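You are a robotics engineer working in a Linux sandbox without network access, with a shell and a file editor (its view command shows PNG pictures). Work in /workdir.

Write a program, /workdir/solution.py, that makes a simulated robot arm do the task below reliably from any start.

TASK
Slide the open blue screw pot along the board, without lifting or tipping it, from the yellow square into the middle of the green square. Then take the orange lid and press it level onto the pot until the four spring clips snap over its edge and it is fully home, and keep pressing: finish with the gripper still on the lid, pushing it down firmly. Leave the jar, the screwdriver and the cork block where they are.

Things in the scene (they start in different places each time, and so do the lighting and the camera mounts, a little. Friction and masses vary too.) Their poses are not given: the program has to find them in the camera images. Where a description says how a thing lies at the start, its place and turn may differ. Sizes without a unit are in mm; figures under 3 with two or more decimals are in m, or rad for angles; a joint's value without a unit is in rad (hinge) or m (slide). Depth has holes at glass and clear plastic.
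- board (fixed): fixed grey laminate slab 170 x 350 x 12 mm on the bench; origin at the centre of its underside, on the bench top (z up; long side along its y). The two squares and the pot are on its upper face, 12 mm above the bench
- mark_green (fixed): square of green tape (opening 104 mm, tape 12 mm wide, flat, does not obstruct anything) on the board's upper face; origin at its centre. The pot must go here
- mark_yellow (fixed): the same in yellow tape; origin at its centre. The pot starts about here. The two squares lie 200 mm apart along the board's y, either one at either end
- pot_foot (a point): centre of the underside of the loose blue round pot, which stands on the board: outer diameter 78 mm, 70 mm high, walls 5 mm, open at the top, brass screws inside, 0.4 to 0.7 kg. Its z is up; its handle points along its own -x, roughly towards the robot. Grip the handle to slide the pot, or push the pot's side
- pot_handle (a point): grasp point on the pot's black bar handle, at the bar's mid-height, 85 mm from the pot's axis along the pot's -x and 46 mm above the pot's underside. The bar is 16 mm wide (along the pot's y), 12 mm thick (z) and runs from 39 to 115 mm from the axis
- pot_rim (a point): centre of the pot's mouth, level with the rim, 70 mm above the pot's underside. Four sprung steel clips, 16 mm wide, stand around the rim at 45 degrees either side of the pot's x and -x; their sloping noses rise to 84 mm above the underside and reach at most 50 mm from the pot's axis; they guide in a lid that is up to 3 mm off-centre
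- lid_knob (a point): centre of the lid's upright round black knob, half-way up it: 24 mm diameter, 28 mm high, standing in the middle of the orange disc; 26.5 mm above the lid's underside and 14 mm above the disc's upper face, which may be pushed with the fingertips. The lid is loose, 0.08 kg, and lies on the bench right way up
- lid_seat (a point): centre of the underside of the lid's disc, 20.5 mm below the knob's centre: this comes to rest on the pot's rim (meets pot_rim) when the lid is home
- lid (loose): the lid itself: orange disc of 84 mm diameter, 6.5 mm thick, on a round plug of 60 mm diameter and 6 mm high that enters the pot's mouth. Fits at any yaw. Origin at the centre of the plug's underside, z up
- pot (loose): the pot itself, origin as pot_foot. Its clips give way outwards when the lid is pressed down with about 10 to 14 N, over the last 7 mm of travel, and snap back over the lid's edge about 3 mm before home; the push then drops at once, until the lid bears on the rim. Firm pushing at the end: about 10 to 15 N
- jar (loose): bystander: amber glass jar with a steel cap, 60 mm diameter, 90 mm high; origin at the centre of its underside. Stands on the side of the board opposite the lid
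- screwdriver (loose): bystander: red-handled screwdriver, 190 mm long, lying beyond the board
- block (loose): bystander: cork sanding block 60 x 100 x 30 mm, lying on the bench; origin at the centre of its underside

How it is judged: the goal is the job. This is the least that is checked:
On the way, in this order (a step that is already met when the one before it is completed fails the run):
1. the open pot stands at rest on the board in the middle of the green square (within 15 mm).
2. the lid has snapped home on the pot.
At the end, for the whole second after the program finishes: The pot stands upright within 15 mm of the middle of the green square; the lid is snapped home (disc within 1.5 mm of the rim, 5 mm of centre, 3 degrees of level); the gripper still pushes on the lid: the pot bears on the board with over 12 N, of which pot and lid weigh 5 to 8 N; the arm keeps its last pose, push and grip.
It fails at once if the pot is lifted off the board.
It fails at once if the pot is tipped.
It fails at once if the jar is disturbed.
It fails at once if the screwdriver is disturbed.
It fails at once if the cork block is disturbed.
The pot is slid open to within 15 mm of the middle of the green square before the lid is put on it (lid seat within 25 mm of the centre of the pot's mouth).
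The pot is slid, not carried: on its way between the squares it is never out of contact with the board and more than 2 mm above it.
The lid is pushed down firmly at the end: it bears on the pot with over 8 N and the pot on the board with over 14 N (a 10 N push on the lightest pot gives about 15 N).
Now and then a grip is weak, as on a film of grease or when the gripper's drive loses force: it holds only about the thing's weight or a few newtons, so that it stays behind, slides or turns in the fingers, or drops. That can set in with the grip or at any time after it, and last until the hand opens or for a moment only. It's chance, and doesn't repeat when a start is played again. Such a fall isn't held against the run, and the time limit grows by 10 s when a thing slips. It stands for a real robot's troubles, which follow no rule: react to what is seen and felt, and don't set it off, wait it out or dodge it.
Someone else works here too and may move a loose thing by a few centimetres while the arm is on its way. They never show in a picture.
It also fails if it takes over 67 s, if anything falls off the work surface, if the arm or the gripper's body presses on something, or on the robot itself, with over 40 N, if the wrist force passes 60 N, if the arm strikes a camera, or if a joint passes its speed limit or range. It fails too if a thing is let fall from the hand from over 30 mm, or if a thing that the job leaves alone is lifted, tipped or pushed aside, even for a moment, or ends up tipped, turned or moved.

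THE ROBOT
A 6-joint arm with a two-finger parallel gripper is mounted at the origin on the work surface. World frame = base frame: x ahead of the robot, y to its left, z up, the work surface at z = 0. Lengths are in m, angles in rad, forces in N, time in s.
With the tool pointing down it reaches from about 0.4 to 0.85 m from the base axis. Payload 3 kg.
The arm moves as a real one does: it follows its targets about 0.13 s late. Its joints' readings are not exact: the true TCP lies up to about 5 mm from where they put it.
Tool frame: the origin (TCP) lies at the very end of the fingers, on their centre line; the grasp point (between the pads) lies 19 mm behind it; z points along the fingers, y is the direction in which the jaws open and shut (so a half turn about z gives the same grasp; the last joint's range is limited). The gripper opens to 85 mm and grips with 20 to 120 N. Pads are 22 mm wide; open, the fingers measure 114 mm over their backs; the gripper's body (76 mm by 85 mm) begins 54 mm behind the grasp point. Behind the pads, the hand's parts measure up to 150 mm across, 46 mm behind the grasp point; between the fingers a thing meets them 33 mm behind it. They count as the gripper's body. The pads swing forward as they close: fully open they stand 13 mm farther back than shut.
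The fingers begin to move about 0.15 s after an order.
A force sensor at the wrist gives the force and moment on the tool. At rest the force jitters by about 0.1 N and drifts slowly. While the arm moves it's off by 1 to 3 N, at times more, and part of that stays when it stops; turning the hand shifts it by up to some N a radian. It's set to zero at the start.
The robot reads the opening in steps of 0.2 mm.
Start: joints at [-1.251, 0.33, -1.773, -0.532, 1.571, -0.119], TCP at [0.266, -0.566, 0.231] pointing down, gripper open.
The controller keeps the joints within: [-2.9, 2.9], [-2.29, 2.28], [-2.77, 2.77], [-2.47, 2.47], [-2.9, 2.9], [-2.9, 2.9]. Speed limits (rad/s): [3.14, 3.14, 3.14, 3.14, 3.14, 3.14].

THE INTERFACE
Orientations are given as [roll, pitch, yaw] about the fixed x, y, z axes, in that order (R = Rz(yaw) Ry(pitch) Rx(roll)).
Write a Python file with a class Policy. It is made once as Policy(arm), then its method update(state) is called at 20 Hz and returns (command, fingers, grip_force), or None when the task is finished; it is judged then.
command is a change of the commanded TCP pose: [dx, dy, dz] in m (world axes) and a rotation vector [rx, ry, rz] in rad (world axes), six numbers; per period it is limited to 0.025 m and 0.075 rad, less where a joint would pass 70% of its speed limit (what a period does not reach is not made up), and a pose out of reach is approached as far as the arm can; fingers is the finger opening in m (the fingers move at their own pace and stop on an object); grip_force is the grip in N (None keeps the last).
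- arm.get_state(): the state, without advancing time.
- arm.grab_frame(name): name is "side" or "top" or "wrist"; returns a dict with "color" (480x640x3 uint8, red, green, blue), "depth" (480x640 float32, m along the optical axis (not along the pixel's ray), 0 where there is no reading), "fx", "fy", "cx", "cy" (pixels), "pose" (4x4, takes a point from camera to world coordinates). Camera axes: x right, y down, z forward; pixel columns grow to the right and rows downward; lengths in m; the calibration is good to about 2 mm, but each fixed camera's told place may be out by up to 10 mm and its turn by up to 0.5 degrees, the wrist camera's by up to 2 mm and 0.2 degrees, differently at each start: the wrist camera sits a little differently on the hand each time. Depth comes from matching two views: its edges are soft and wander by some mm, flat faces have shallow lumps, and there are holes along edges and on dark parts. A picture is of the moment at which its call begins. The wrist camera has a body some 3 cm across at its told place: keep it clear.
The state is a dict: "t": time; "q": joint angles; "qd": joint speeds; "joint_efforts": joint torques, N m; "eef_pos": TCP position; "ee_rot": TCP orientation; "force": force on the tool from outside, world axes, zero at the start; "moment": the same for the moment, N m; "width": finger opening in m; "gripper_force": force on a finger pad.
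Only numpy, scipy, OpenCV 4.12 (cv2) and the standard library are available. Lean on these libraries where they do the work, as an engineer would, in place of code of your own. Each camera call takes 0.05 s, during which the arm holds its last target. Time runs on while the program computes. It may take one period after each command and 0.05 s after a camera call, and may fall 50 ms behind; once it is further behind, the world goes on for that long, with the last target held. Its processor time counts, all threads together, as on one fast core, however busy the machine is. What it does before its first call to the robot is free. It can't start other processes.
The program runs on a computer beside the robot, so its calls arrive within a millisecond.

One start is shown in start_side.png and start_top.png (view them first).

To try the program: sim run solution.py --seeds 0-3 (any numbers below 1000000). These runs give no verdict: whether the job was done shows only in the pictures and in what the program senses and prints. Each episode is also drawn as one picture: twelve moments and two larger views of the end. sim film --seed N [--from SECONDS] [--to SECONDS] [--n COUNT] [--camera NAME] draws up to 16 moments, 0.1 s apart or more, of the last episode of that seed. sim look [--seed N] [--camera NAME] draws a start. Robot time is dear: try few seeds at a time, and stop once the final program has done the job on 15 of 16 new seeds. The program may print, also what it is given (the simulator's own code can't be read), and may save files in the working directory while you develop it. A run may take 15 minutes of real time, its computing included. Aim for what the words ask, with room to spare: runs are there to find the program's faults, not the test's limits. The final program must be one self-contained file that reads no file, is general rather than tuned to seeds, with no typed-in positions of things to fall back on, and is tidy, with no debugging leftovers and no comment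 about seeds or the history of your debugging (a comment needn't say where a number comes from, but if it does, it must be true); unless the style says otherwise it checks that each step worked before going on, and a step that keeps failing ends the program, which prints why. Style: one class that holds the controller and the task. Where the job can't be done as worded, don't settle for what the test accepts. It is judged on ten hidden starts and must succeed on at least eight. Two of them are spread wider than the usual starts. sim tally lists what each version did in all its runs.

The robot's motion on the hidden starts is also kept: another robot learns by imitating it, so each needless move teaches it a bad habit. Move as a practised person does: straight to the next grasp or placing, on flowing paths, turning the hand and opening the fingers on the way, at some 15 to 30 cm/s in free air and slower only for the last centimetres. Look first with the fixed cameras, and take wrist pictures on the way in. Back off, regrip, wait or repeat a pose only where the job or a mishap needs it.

View /workdir/start_side.png

View /workdir/start_top.png

```bash
cd /workdir; ls -la; sim --help; sim run --help; sim look --help; sim film --help; nproc; python3 -c "import scipy,cv2,numpy;print(scipy.__version__,cv2.__version__,numpy.__version__)"; python3 -c "import matplotlib"
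```

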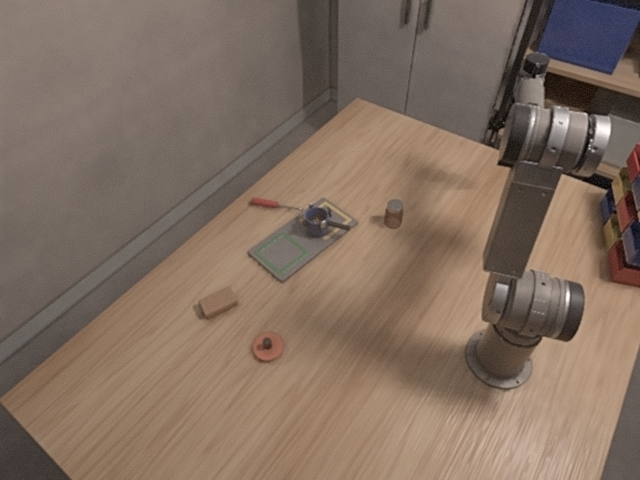

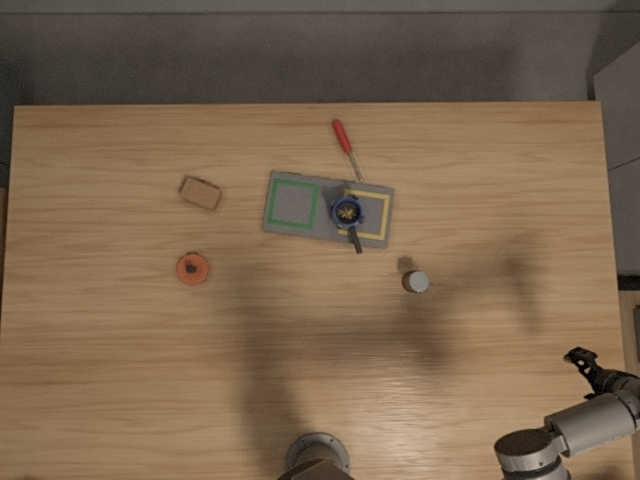

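```text
total 788
drwxr-xr-x  3 agent agent   4096 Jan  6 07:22 .
drwxr-xr-x 23 root  root    4096 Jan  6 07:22 ..
drwxr-xr-x  2 agent agent   4096 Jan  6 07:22 pics
-rw-r--r--  1 agent agent 410244 Jan  1  1970 start_side.png
-rw-r--r--  1 agent agent 379096 Jan  1  1970 start_top.png
usage: sim [-h] {run,look,film,tally} ...

positional arguments:
  {run,look,film,tally}

options:
  -h, --help            show this help message and exit
usage: sim run [-h] [--seeds SEEDS] [--film] program

positional arguments:
  program

options:
  -h, --help     show this help message and exit
  --seeds SEEDS
  --film
usage: sim look [-h] [--seed SEED] [--camera CAMERA]

options:
  -h, --help       show this help message and exit
  --seed SEED
  --camera CAMERA
usage: sim film [-h] [--seed SEED] [--from START] [--to STOP] [--n N]
                [--camera CAMERA]

options:
  -h, --help       show this help message and exit
  --seed SEED
  --from START
  --to STOP
  --n N
  --camera CAMERA
4
1.16.1 4.12.0 2.3.5
Traceback (most recent call last):
  File "<string>", line 1, in <module>
    import matplotlib
ModuleNotFoundError: No module named 'matplotlib'
```

```bash
cd /workdir; mkdir -p data; cat > probe.py <<'E'
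import numpy as np, pickle, os, glob
class Policy:
    def __init__(s, arm):
        s.arm=arm
    def update(s, st):
        d={n:s.arm.grab_frame(n) for n in ('top','side','wrist')}
        d['st']=st
        k=len(glob.glob('data/start_*.pkl'))
        pickle.dump(d,open('data/start_%d_%d.pkl'%(k,abs(hash(d['top']['pose'].tobytes()))%1000),'wb'))
        print(st); 
        for n in ('top','side','wrist'): print(n,d[n]['fx'],d[n]['cx'],d[n]['cy'],np.round(d[n]['pose'],3))
        return None
E
time sim run probe.py --seeds 0-7; ls data pics
```

```text
seed 0: ran (1.45 s)
  peaks (forces smoothed over 0.04 s; joint_speed as a share of its limit): {'wrist_N': 0.02, 'joint_speed': 0.0}
  printed:
    {'t': 0.0, 'q': array([-1.25104215,  0.33037152, -1.77323517, -0.53166204,  1.57079956,
           -0.11906287]), 'qd': array([ 0.00166232, -0.00074385, -0.00273022, -0.0010552 , -0.0026648 ,
           -0.00024657]), 'joint_efforts': array([ 1.47242033e-02, -4.94548646e+01,  2.30450285e+01, -5.66334978e+00,
           -2.05102575e-03,  8.18653933e-03]), 'eef_pos': array([ 0.26542852, -0.56559072,  0.23075794]), 'ee_rot': array([-3.14145305e+00,  1.13980579e-03, -1.13197920e+00]), 'force': array([0., 0., 0.]), 'moment': array([-2.87080981e-05, -4.03932112e-04,  2.44342735e-04]), 'gripper_force': 0.0, 'width': 0.08537700000000001}
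    top 443.3280488399684 322.01428136820084 238.20861850290623 [[-0.01  -0.993  0.117  0.477]
     [-1.     0.01  -0.003 -0.019]
     [ 0.002 -0.117 -0.993  1.211]
     [ 0.     0.     0.     1.   ]]
    side 453.3816774853083 320.81068454186874 237.73288859306277 [[-0.786 -0.476  0.395  0.065]
     [-0.619  0.591 -0.518  0.69 ]
     [ 0.013 -0.651 -0.759  1.107]
     [ 0.     0.     0.     1.   ]]
    wrist 421.7270002675198 321.4682619411017 235.9030670027492 [[-0.905 -0.402 -0.137  0.284]
     [-0.425  0.856  0.295 -0.65 ]
     [-0.001  0.325 -0.946  0.373]
     [ 0.     0.     0.     1.   ]]
seed 1: ran (1.45 s)
  peaks (forces smoothed over 0.04 s; joint_speed as a share of its limit): {'wrist_N': 0.02, 'joint_speed': 0.0}
  printed:
    {'t': 0.0, 'q': array([-1.25101286,  0.33039836, -1.77327602, -0.53169119,  1.57080783,
           -0.11898539]), 'qd': array([-4.31413763e-04,  7.32085694e-04, -2.28365734e-03,  7.88972523e-05,
            3.16141770e-03,  2.39524228e-03]), 'joint_efforts': array([ 1.91510275e-02, -4.94816336e+01,  2.30551321e+01, -5.66031817e+00,
            2.05070851e-02,  1.90310479e-02]), 'eef_pos': array([ 0.26544361, -0.56557248,  0.2307275 ]), 'ee_rot': array([-3.14144034e+00,  1.17710193e-03, -1.13202739e+00]), 'force': array([0., 0., 0.]), 'moment': array([0.0046818 , 0.00312102, 0.00176415]), 'gripper_force': 0.0, 'width': 0.08537700000000001}
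    top 443.3280488399684 322.01428136820084 238.20861850290623 [[-0.02  -0.992  0.126  0.453]
     [-1.     0.021  0.002 -0.007]
     [-0.005 -0.126 -0.992  1.23 ]
     [ 0.     0.     0.     1.   ]]
    side 453.3816774853083 320.81068454186874 237.73288859306277 [[-0.807 -0.442  0.391  0.065]
     [-0.59   0.618 -0.519  0.704]
     [-0.012 -0.65  -0.76   1.123]
     [ 0.     0.     0.     1.   ]]
    wrist 421.7270002675198 321.4682619411017 235.9030670027492 [[-0.905 -0.402 -0.137  0.284]
     [-0.425  0.856  0.295 -0.65 ]
     [-0.001  0.325 -0.946  0.373]
     [ 0.     0.     0.     1.   ]]
seed 2: ran (1.45 s)
  peaks (forces smoothed over 0.04 s; joint_speed as a share of its limit): {'wrist_N': 0.02, 'joint_speed': 0.0}
  printed:
    {'t': 0.0, 'q': array([-1.25097343,  0.33039937, -1.77325718, -0.53166477,  1.57077596,
           -0.11896189]), 'qd': array([-0.00080898, -0.00115827,  0.00222719,  0.00129731,  0.00169435,
           -0.00247287]), 'joint_efforts': array([ 1.47975383e-02, -4.94996280e+01,  2.30442308e+01, -5.66375674e+00,
           -1.98702221e-04, -1.46838396e-02]), 'eef_pos': array([ 0.26545943, -0.56556547,  0.23073023]), 'ee_rot': array([-3.14147100e+00,  1.18941637e-03, -1.13201146e+00]), 'force': array([0., 0., 0.]), 'moment': array([-7.18709858e-05,  6.80163670e-04,  5.12906970e-04]), 'gripper_force': 0.0, 'width': 0.08537700000000001}
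    top 443.3280488399684 322.01428136820084 238.20861850290623 [[ 0.011 -0.992  0.123  0.468]
     [-1.    -0.015 -0.024  0.007]
     [ 0.026 -0.123 -0.992  1.241]
     [ 0.     0.     0.     1.   ]]
    side 453.3816774853083 320.81068454186874 237.73288859306277 [[-0.793 -0.461  0.399  0.063]
     [-0.61   0.6   -0.518  0.71 ]
     [-0.    -0.654 -0.756  1.146]
     [ 0.     0.     0.     1.   ]]
    wrist 421.7270002675198 321.4682619411017 235.9030670027492 [[-0.905 -0.402 -0.137  0.284]
     [-0.425  0.856  0.295 -0.65 ]
     [-0.001  0.325 -0.946  0.373]
     [ 0.     0.     0.     1.   ]]
seed 3: ran (1.45 s)
  peaks (forces smoothed over 0.04 s; joint_speed as a share of its limit): {'wrist_N': 0.02, 'joint_speed': 0.0}
  printed:
    {'t': 0.0, 'q': array([-1.25100184,  0.33039409, -1.77328644, -0.5316681 ,  1.57084726,
           -0.11900083]), 'qd': array([-0.0013076 ,  0.00171113,  0.00063316,  0.00190001, -0.00073836,
           -0.00176185]), 'joint_efforts': array([-2.28820169e-03, -4.95298603e+01,  2.30396318e+01, -5.64085437e+00,
            9.43439003e-03, -2.90649596e-03]), 'eef_pos': array([ 0.26545547, -0.56555812,  0.23071955]), 'ee_rot': array([-3.14139771e+00,  1.20145958e-03, -1.13200093e+00]), 'force': array([0., 0., 0.]), 'moment': array([-0.00368572,  0.00057729,  0.00280972]), 'gripper_force': 0.0, 'width': 0.08537700000000001}
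    top 443.3280488399684 322.01428136820084 238.20861850290623 [[ 0.023 -0.995  0.092  0.482]
     [-1.    -0.023  0.008 -0.008]
     [-0.006 -0.092 -0.996  1.239]
     [ 0.     0.     0.     1.   ]]
    side 453.3816774853083 320.81068454186874 237.73288859306277 [[-0.798 -0.45   0.401  0.045]
     [-0.603  0.584 -0.543  0.718]
     [ 0.01  -0.675 -0.738  1.109]
     [ 0.     0.     0.     1.   ]]
    wrist 421.7270002675198 321.4682619411017 235.9030670027492 [[-0.905 -0.402 -0.137  0.284]
     [-0.425  0.856  0.295 -0.65 ]
     [-0.001  0.325 -0.946  0.373]
     [ 0.     0.     0.     1.   ]]
seed 4: ran (1.45 s)
  peaks (forces smoothed over 0.04 s; joint_speed as a share of its limit): {'wrist_N': 0.02, 'joint_speed': 0.0}
  printed:
    {'t': 0.0, 'q': array([-1.25100596,  0.3303996 , -1.77326545, -0.53164461,  1.57081394,
           -0.11900282]), 'qd': array([-0.00018262,  0.00091532, -0.00055937, -0.00114657, -0.00153768,
            0.00047364]), 'joint_efforts': array([ 1.12374316e-02, -4.95154669e+01,  2.30395404e+01, -5.65566137e+00,
           -1.84550934e-02, -1.11499635e-02]), 'eef_pos': array([ 0.26544677, -0.565564  ,  0.23072125]), 'ee_rot': array([-3.14142983e+00,  1.21336176e-03, -1.13200305e+00]), 'force': array([0., 0., 0.]), 'moment': array([ 0.00065382, -0.00122286,  0.00572238]), 'gripper_force': 0.0, 'width': 0.08537700000000001}
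    top 443.3280488399684 322.01428136820084 238.20861850290623 [[ 0.011 -0.991  0.131  0.457]
     [-1.    -0.008  0.018 -0.02 ]
     [-0.017 -0.131 -0.991  1.229]
     [ 0.     0.     0.     1.   ]]
    side 453.3816774853083 320.81068454186874 237.73288859306277 [[-0.81  -0.456  0.368  0.08 ]
     [-0.586  0.626 -0.515  0.675]
     [ 0.005 -0.633 -0.774  1.137]
     [ 0.     0.     0.     1.   ]]
    wrist 421.7270002675198 321.4682619411017 235.9030670027492 [[-0.905 -0.402 -0.137  0.284]
     [-0.425  0.856  0.295 -0.65 ]
     [-0.001  0.325 -0.946  0.373]
     [ 0.     0.     0.     1.   ]]
seed 5: ran (1.45 s)
  peaks (forces smoothed over 0.04 s; joint_speed as a share of its limit): {'wrist_N': 0.02, 'joint_speed': 0.0}
  printed:
    {'t': 0.0, 'q': array([-1.25099964,  0.33036853, -1.77327307, -0.53171277,  1.57081951,
           -0.11903963]), 'qd': array([ 0.00097101,  0.00339374, -0.00117428, -0.00249743,  0.00079291,
           -0.00029418]), 'joint_efforts': array([ 1.32566587e-02, -4.95528813e+01,  2.30190935e+01, -5.64625244e+00,
           -2.39340746e-02,  9.52490680e-03]), 'eef_pos': array([ 0.26545592, -0.56557515,  0.23075248]), 'ee_rot': array([-3.14143514e+00,  1.12173794e-03, -1.13195993e+00]), 'force': array([0., 0., 0.]), 'moment': array([-0.00550716, -0.00193693, -0.00046984]), 'gripper_force': 0.0, 'width': 0.08537700000000001}
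    top 443.3280488399684 322.01428136820084 238.20861850290623 [[-0.019 -0.993  0.113  0.467]
     [-1.     0.017 -0.019  0.003]
     [ 0.017 -0.113 -0.993  1.219]
     [ 0.     0.     0.     1.   ]]
    side 453.3816774853083 320.81068454186874 237.73288859306277 [[-0.804 -0.436  0.405  0.045]
     [-0.595  0.613 -0.521  0.701]
     [-0.021 -0.66  -0.751  1.129]
     [ 0.     0.     0.     1.   ]]
    wrist 421.7270002675198 321.4682619411017 235.9030670027492 [[-0.905 -0.402 -0.137  0.284]
     [-0.425  0.856  0.295 -0.65 ]
     [-0.001  0.325 -0.946  0.373]
     [ 0.     0.     0.     1.   ]]
seed 6: ran (1.45 s)
  peaks (forces smoothed over 0.04 s; joint_speed as a share of its limit): {'wrist_N': 0.02, 'joint_speed': 0.0}
  printed:
    {'t': 0.0, 'q': array([-1.25104479,  0.33036372, -1.77327412, -0.53168066,  1.57076623,
           -0.11896694]), 'qd': array([-0.00148848,  0.00280877,  0.00052487, -0.00138563, -0.00111021,
            0.00069952]), 'joint_efforts': array([ 4.88960191e-03, -4.95176215e+01,  2.30428801e+01, -5.63653099e+00,
            1.93381361e-02,  9.14924406e-03]), 'eef_pos': array([ 0.26541656, -0.56558382,  0.2307475 ]), 'ee_rot': array([-3.14148476e+00,  1.15622443e-03, -1.13207776e+00]), 'force': array([0., 0., 0.]), 'moment': array([ 0.00068116, -0.00368548,  0.00254127]), 'gripper_force': 0.0, 'width': 0.08537700000000001}
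    top 443.3280488399684 322.01428136820084 238.20861850290623 [[ 0.012 -0.995  0.103  0.492]
     [-1.    -0.012 -0.002 -0.022]
     [ 0.003 -0.103 -0.995  1.224]
     [ 0.     0.     0.     1.   ]]
    side 453.3816774853083 320.81068454186874 237.73288859306277 [[-0.795 -0.463  0.392  0.064]
     [-0.606  0.592 -0.531  0.696]
     [ 0.013 -0.66  -0.752  1.123]
     [ 0.     0.     0.     1.   ]]
    wrist 421.7270002675198 321.4682619411017 235.9030670027492 [[-0.905 -0.402 -0.137  0.284]
     [-0.425  0.856  0.295 -0.65 ]
     [-0.001  0.325 -0.946  0.373]
     [ 0.     0.     0.     1.   ]]
seed 7: ran (1.45 s)
  peaks (forces smoothed over 0.04 s; joint_speed as a share of its limit): {'wrist_N': 0.02, 'joint_speed': 0.0}
  printed:
    {'t': 0.0, 'q': array([-1.25103405,  0.33040059, -1.77328037, -0.53172402,  1.57081418,
           -0.11903014]), 'qd': array([-0.00105906,  0.00031273,  0.00046179,  0.00047758,  0.00237032,
           -0.00199671]), 'joint_efforts': array([ 1.07073627e-02, -4.94946057e+01,  2.30263340e+01, -5.61706277e+00,
           -1.58406323e-02, -2.83683835e-02]), 'eef_pos': array([ 0.26543477, -0.56558304,  0.23073153]), 'ee_rot': array([-3.14143711e+00,  1.15028384e-03, -1.13200383e+00]), 'force': array([0., 0., 0.]), 'moment': array([ 0.00434306, -0.00151381, -0.00400997]), 'gripper_force': 0.0, 'width': 0.08537700000000001}
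    top 443.3280488399684 322.01428136820084 238.20861850290623 [[ 0.031 -0.99   0.134  0.451]
     [-0.999 -0.029  0.017 -0.018]
     [-0.013 -0.135 -0.991  1.214]
     [ 0.     0.     0.     1.   ]]
    side 453.3816774853083 320.81068454186874 237.73288859306277 [[-0.797 -0.456  0.396  0.047]
     [-0.604  0.622 -0.499  0.689]
     [-0.018 -0.636 -0.771  1.129]
     [ 0.     0.     0.     1.   ]]
    wrist 421.7270002675198 321.4682619411017 235.9030670027492 [[-0.905 -0.402 -0.137  0.284]
     [-0.425  0.856  0.295 -0.65 ]
     [-0.001  0.325 -0.946  0.373]
     [ 0.     0.     0.     1.   ]]
8 run
data:
start_0_435.pkl
start_1_202.pkl
start_2_702.pkl
start_3_0.pkl
start_4_916.pkl
start_5_826.pkl
start_6_311.pkl
start_7_148.pkl

pics:

real	0m13.824s
user	0m0.041s
sys	0m0.013s
```

```bash
cd /workdir; cat > v.py <<'E'
import pickle,glob,cv2,numpy as np
from scipy.spatial.transform import Rotation as R
fs=sorted(glob.glob('data/start_*.pkl'))
ims=[]
for f in fs:
    d=pickle.load(open(f,'rb'))
    ims.append(cv2.resize(d['top']['color'][80:360,110:530,::-1],None,fx=1.5,fy=1.5,interpolation=cv2.INTER_CUBIC))
ims.append(ims[0]*0)
cv2.imwrite('a.png',np.vstack([np.hstack(ims[i:i+3]) for i in (0,3,6)]))
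d=pickle.load(open(fs[0],'rb'))
def cloud(f):
    v,u=np.mgrid[:480,:640];z=f['depth']
    P=np.stack([(u-f['cx'])/f['fx']*z,(v-f['cy'])/f['fy']*z,z],-1)
    return P@f['pose'][:3,:3].T+f['pose'][:3,3]
row=[]
for n in ('top','side','wrist'):
    P=cloud(d[n]); h=cv2.applyColorMap(np.clip((P[...,2]+.02)/.12*255,0,255).astype('u1'),cv2.COLORMAP_TURBO); h[d[n]['depth']==0]=0
    row.append(np.vstack([d[n]['color'][...,::-1],h]))
cv2.imwrite('b.png',np.hstack(row))
T=np.eye(4);T[:3,:3]=R.from_euler('xyz',d['st']['ee_rot']).as_matrix();T[:3,3]=d['st']['eef_pos']
print(np.round(np.linalg.inv(T)@d['wrist']['pose'],4))
E
python3 v.py
```

View /workdir/a.png

View /workdir/b.png

```text
[[ 3.000e-04 -9.460e-01 -3.241e-01  8.400e-02]
 [ 1.000e+00  7.000e-04 -1.200e-03  1.920e-02]
 [ 1.300e-03 -3.241e-01  9.460e-01 -1.420e-01]
 [ 0.000e+00  0.000e+00  0.000e+00  1.000e+00]]
```

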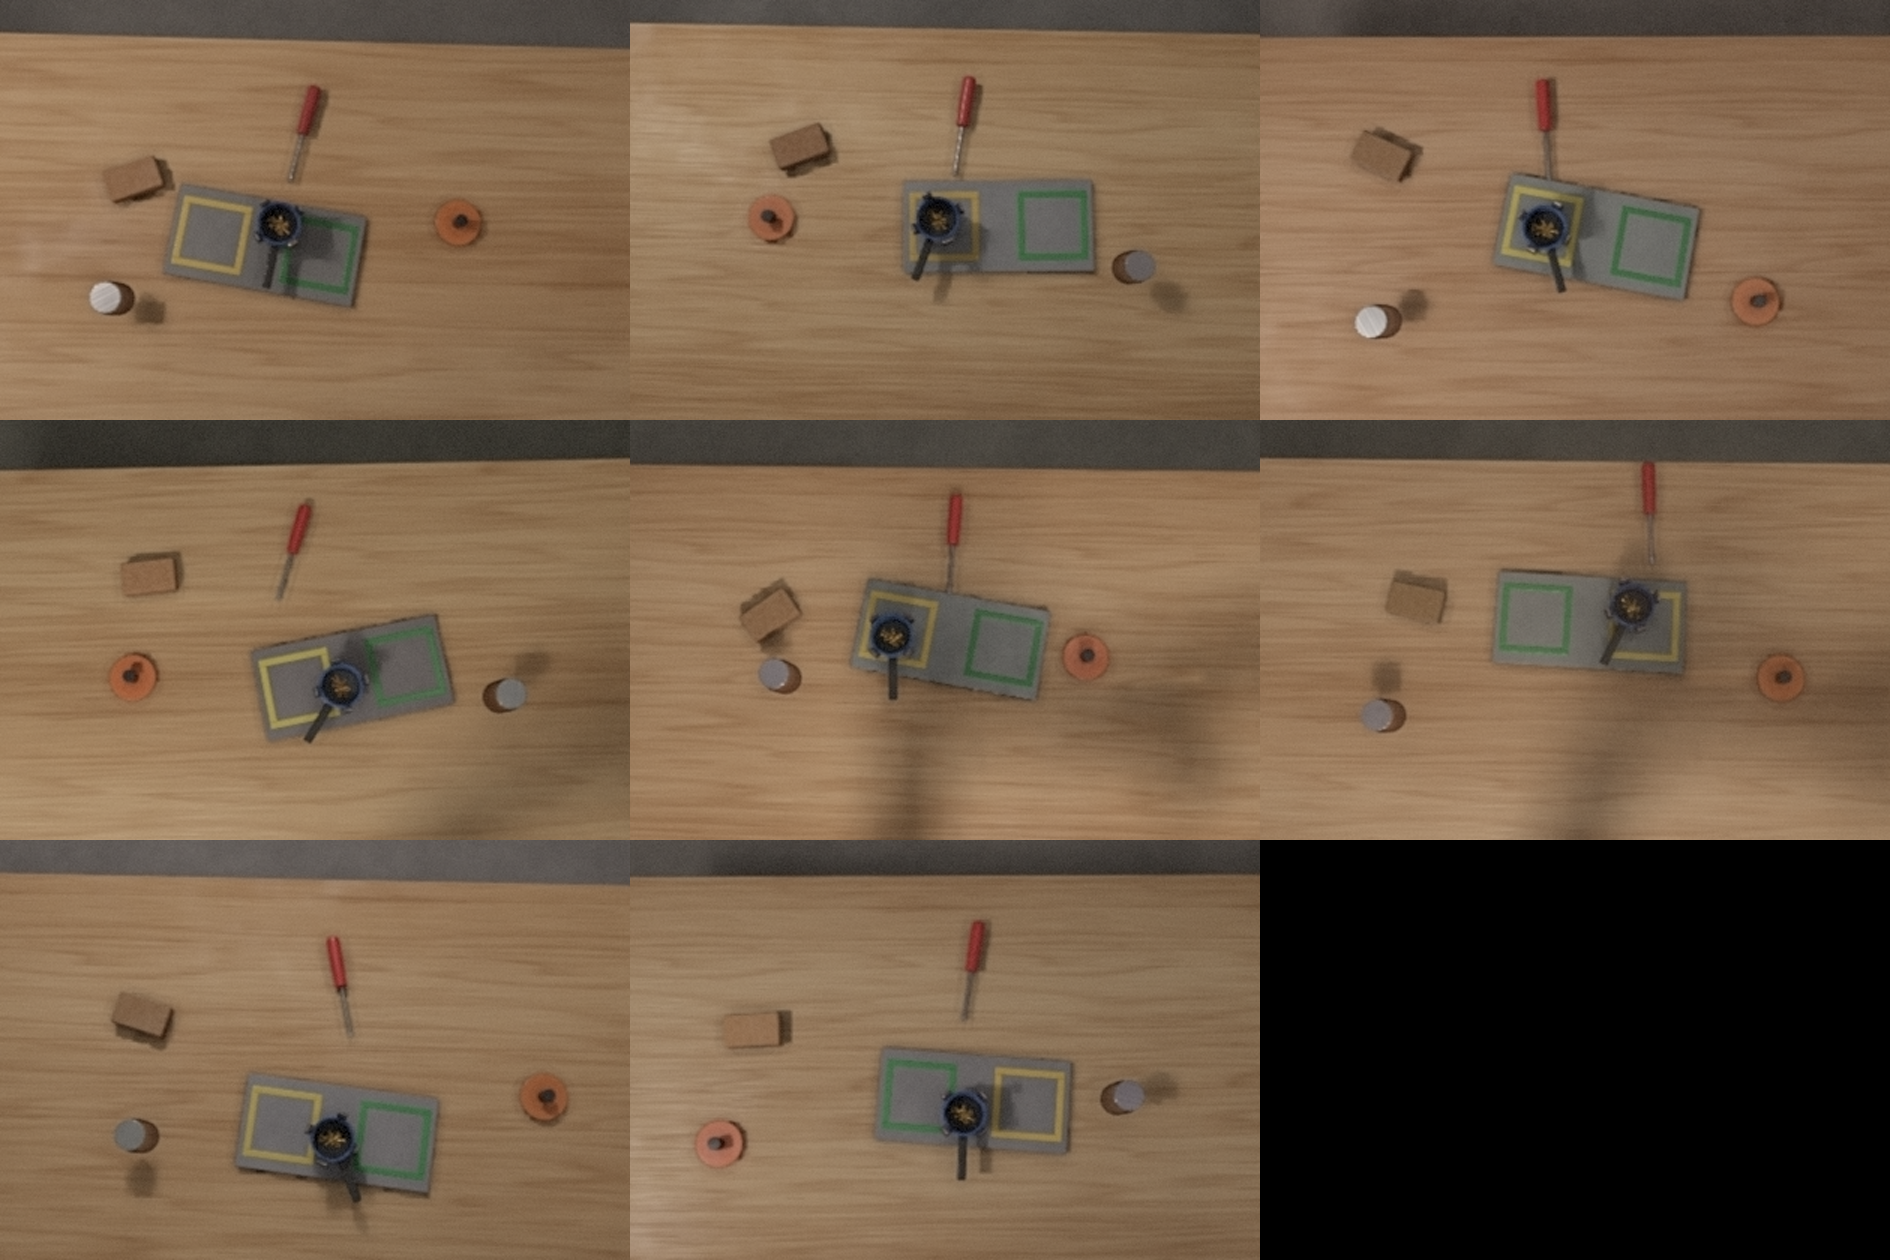

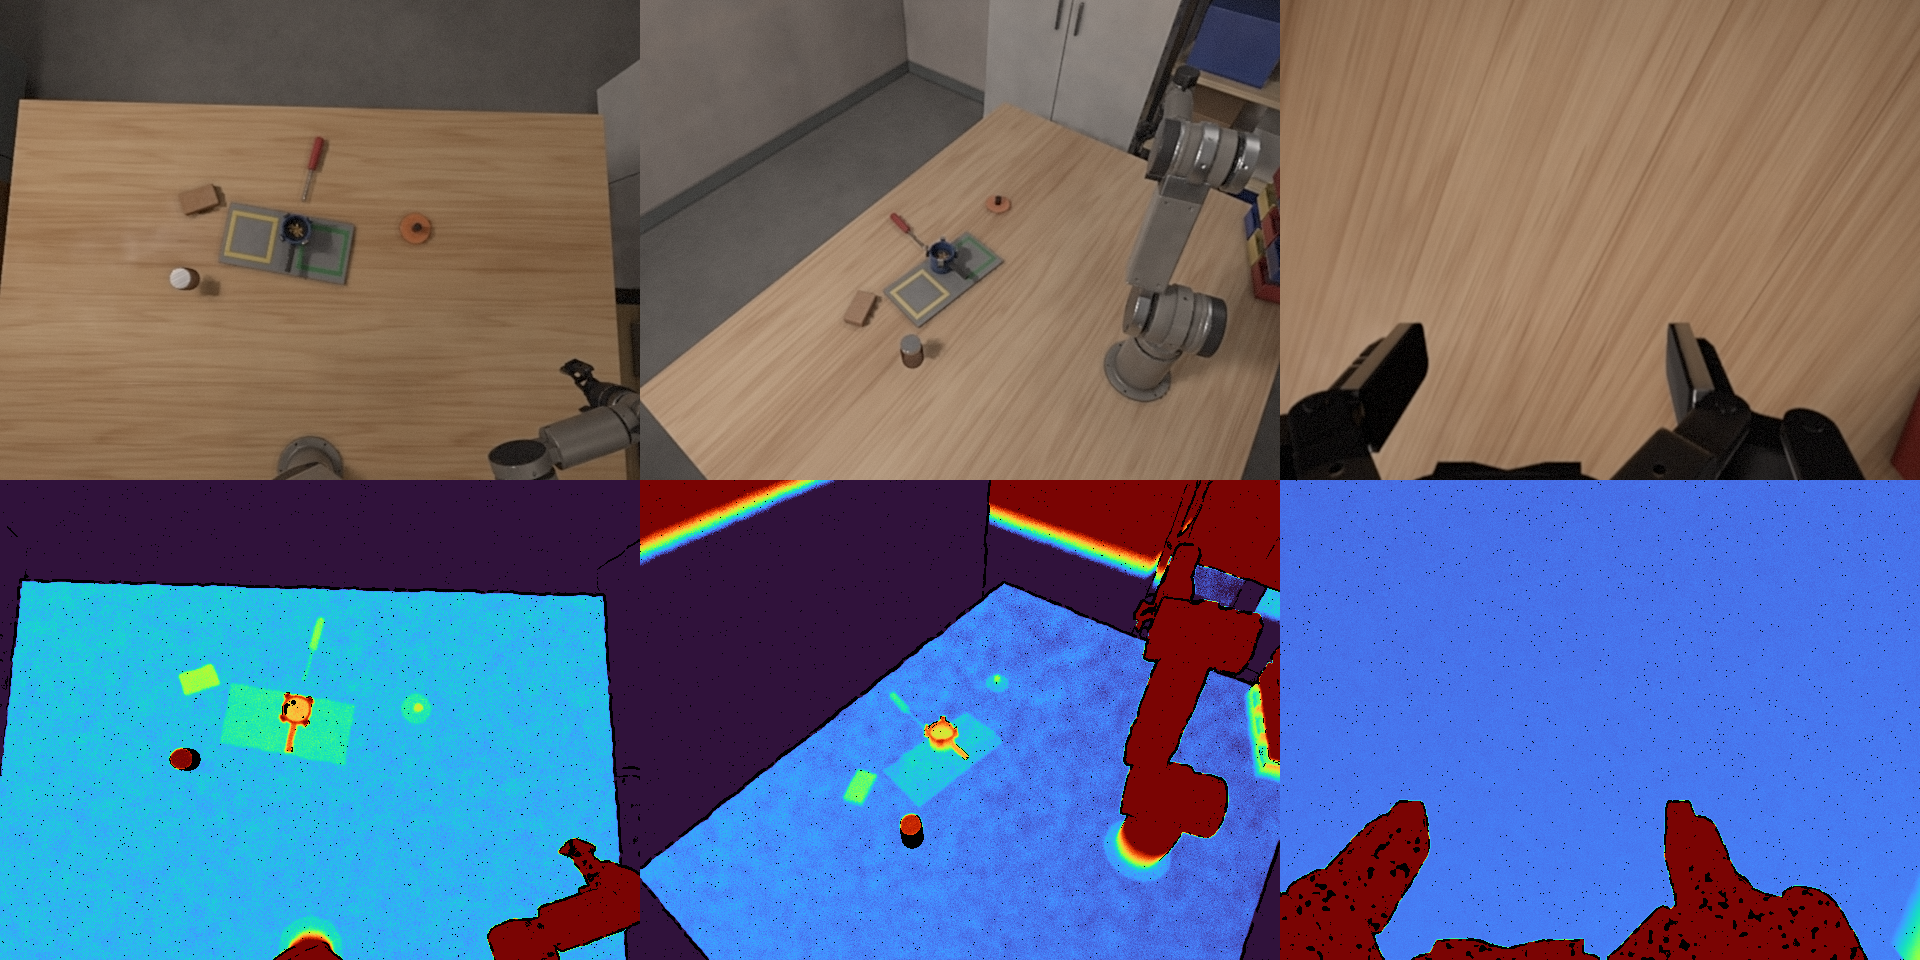

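```bash
cd /workdir; cat > v2.py <<'E'
import pickle,glob,cv2,numpy as np
fs=sorted(glob.glob('data/start_*.pkl'))
rows=[]
for f in fs:
    d=pickle.load(open(f,'rb'))
    c=cv2.GaussianBlur(d['top']['color'],(3,3),0)[100:340,130:510].astype('f4')+4
    r,g,b=np.log(c).transpose(2,0,1)
    sh=lambda x,lo,hi:cv2.applyColorMap(np.clip((x-lo)/(hi-lo)*255,0,255).astype('u1'),cv2.COLORMAP_TURBO)
    rows.append(np.hstack([d['top']['color'][100:340,130:510,::-1],sh(b-r,-1,1),sh(g-np.maximum(r,b),-.5,.5),sh(r-g,0,1)]))
    print(np.median(r-g),np.median(g-b),np.percentile(r-g,[97,99,99.5,99.9]))
cv2.imwrite('a.png',np.vstack(rows[:3]+rows[5:]))
E
python3 v2.py
cat > probe.py <<'E'
import numpy as np, pickle, cv2
from scipy.spatial.transform import Rotation as R
def cloud(f):
    v,u=np.mgrid[:480,:640];z=f['depth']
    P=np.stack([(u-f['cx'])/f['fx']*z,(v-f['cy'])/f['fy']*z,z],-1)
    return P@f['pose'][:3,:3].T+f['pose'][:3,3]
class Policy:
    def __init__(s, arm):
        s.arm=arm; s.g=s.run(); s.log=[]; s.fr=[]
    def update(s, st):
        s.st=st; return next(s.g,None)
    def go(s,goal,T,look):
        p0=s.c.copy(); t0=s.st['t']; goal=np.array(goal)
        k=0
        while s.st['t']<t0+T+.4:
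            k+=1
            if look and k%2==0:
                f=s.arm.grab_frame('wrist'); f['st']=s.st; s.fr.append(f)
            t=s.arm.get_state()['t']
            u=np.clip((t+.05-t0)/T,0,1); p=p0+(goal-p0)*(u*u*(3-2*u))
            d=p-s.c; d[:3]*=min(1,.024/max(np.linalg.norm(d[:3]),1e-9)); d[3]=np.clip(d[3],-.07,.07); s.c=s.c+d
            s.log.append((s.st['t'],t,*s.c,*s.st['eef_pos'],s.st['ee_rot'][2],*s.st['force'],s.st['width']))
            yield [*d[:3],0,0,d[3]],.055,40
    def run(s):
        s.c=np.r_[s.st['eef_pos'],s.st['ee_rot'][2]]
        f=s.arm.grab_frame('top'); P=cloud(f); s.top=f
        r,g,b=np.log(cv2.GaussianBlur(f['color'],(3,3),0).astype('f4')+4).transpose(2,0,1)
        ws=(P[...,0]>.35)&(P[...,0]<.9)&(abs(P[...,1])<.5)&(f['depth']>0)
        z=P[...,2]-np.median(P[ws][:,2])
        pot=P[ws&(b-r>.15)&(z>.04)].mean(0)[:2]
        d=P[...,:2]-pot; rr=np.linalg.norm(d,axis=-1)
        h=np.median(d[ws&(z>.045)&(rr>.06)&(rr<.11)],0); yaw=np.arctan2(-h[1],-h[0])
        lid=np.median(P[ws&(r-g>.5)&(z<.022)&(P[...,0]<.75)&(abs(P[...,1])>.15)],0)[:2]
        print(pot,yaw,lid)
        H=pot-.085*np.array([np.cos(yaw),np.sin(yaw)])
        yield from s.go([H[0],H[1]-.15,.17,yaw*.9],2.6,False)
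        yield from s.go([*H,.14,yaw],1.2,True)
        yield from s.go([*H,.048,yaw],1.0,True)
        yield from s.go([*H,.14,yaw],.8,False)
        yield from s.go([*lid,.13,yaw],2.5,True)
        yield from s.go([*lid,.05,yaw],.8,True)
        pickle.dump((s.top,s.fr,np.array(s.log)),open('data/fly_%d.pkl'%(lid[1]*1000),'wb'))
E
sim run probe.py --seeds 0-2; ls data
```

View /workdir/a.png

```text
0.22978783 0.29626608 [0.28768206 0.45494752 0.51769876 0.81054196]
0.20312452 0.2824049 [0.25360298 0.39834887 0.45198488 0.72579731]
0.23503828 0.25830746 [0.27792597 0.40546513 0.44256878 0.90755701]
0.21169615 0.30421114 [0.27234745 0.45954345 0.52701998 0.89859104]
0.22621536 0.28768206 [0.27193356 0.42433465 0.48884678 0.87965015]
0.22314358 0.27250767 [0.26826382 0.40978715 0.46216059 0.7896907 ]
0.2129221 0.28223228 [0.25259066 0.42017126 0.48460245 0.82084561]
0.1925931 0.2573347 [0.24583898 0.38744688 0.44183254 0.87114402]
seed 0: stopped at 11.55 s: the program stopped with an error, or used up its computing time (11.55 s)
  peaks (forces smoothed over 0.04 s; joint_speed as a share of its limit): {'wrist_N': 1.59, 'joint_speed': 0.18}
  printed:
    Traceback (most recent call last):
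      File "/workdir/probe.py", line 11, in update
        s.st=st; return next(s.g,None)
                        ~~~~^^^^^^^^^^
      File "/workdir/probe.py", line 42, in run
        pickle.dump((s.top,s.fr,np.array(s.log)),open('data/fly_%d.pkl'%(lid[1]*1000),'wb'))
        ~~~~~~~~~~~^^^^^^^^^^^^^^^^^^^^^^^^^^^^^^^^^^^^^^^^^^^^^^^^^^^^^^^^^^^^^^^^^^^^^^^^^
    OSError: [Errno 27] File too large
    [0.63510692 0.03343257] 0.21840239821432653 [ 0.50169054 -0.3285668 ]
seed 1: stopped at 11.55 s: the program stopped with an error, or used up its computing time (11.55 s)
  peaks (forces smoothed over 0.04 s; joint_speed as a share of its limit): {'wrist_N': 1.48, 'joint_speed': 0.23}
  printed:
    Traceback (most recent call last):
      File "/workdir/probe.py", line 11, in update
        s.st=st; return next(s.g,None)
                        ~~~~^^^^^^^^^^
      File "/workdir/probe.py", line 42, in run
        pickle.dump((s.top,s.fr,np.array(s.log)),open('data/fly_%d.pkl'%(lid[1]*1000),'wb'))
        ~~~~~~~~~~~^^^^^^^^^^^^^^^^^^^^^^^^^^^^^^^^^^^^^^^^^^^^^^^^^^^^^^^^^^^^^^^^^^^^^^^^^
    OSError: [Errno 27] File too large
    [ 0.55407059 -0.04496924] -0.5550975795993577 [0.5739089  0.33338022]
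seed 2: stopped at 11.55 s: the program stopped with an error, or used up its computing time (11.55 s)
  peaks (forces smoothed over 0.04 s; joint_speed as a share of its limit): {'wrist_N': 1.59, 'joint_speed': 0.19}; upsets: ['lid was moved 19 mm at 9.0 s']
  printed:
    Traceback (most recent call last):
      File "/workdir/probe.py", line 11, in update
        s.st=st; return next(s.g,None)
                        ~~~~^^^^^^^^^^
      File "/workdir/probe.py", line 42, in run
        pickle.dump((s.top,s.fr,np.array(s.log)),open('data/fly_%d.pkl'%(lid[1]*1000),'wb'))
        ~~~~~~~~~~~^^^^^^^^^^^^^^^^^^^^^^^^^^^^^^^^^^^^^^^^^^^^^^^^^^^^^^^^^^^^^^^^^^^^^^^^^
    OSError: [Errno 27] File too large
    [0.63736248 0.0466633 ] -0.19165373449236217 [ 0.64685185 -0.27543263]
seed 0 drawn, picture: /workdir/pics/film_11_0.png
seed 1 drawn, picture: /workdir/pics/film_11_1.png
seed 2 drawn, picture: /workdir/pics/film_11_2.png
3 run
fly_-275.pkl
fly_-328.pkl
fly_333.pkl
start_0_435.pkl
start_1_202.pkl
start_2_702.pkl
start_3_0.pkl
start_4_916.pkl
start_5_826.pkl
start_6_311.pkl
start_7_148.pkl
```

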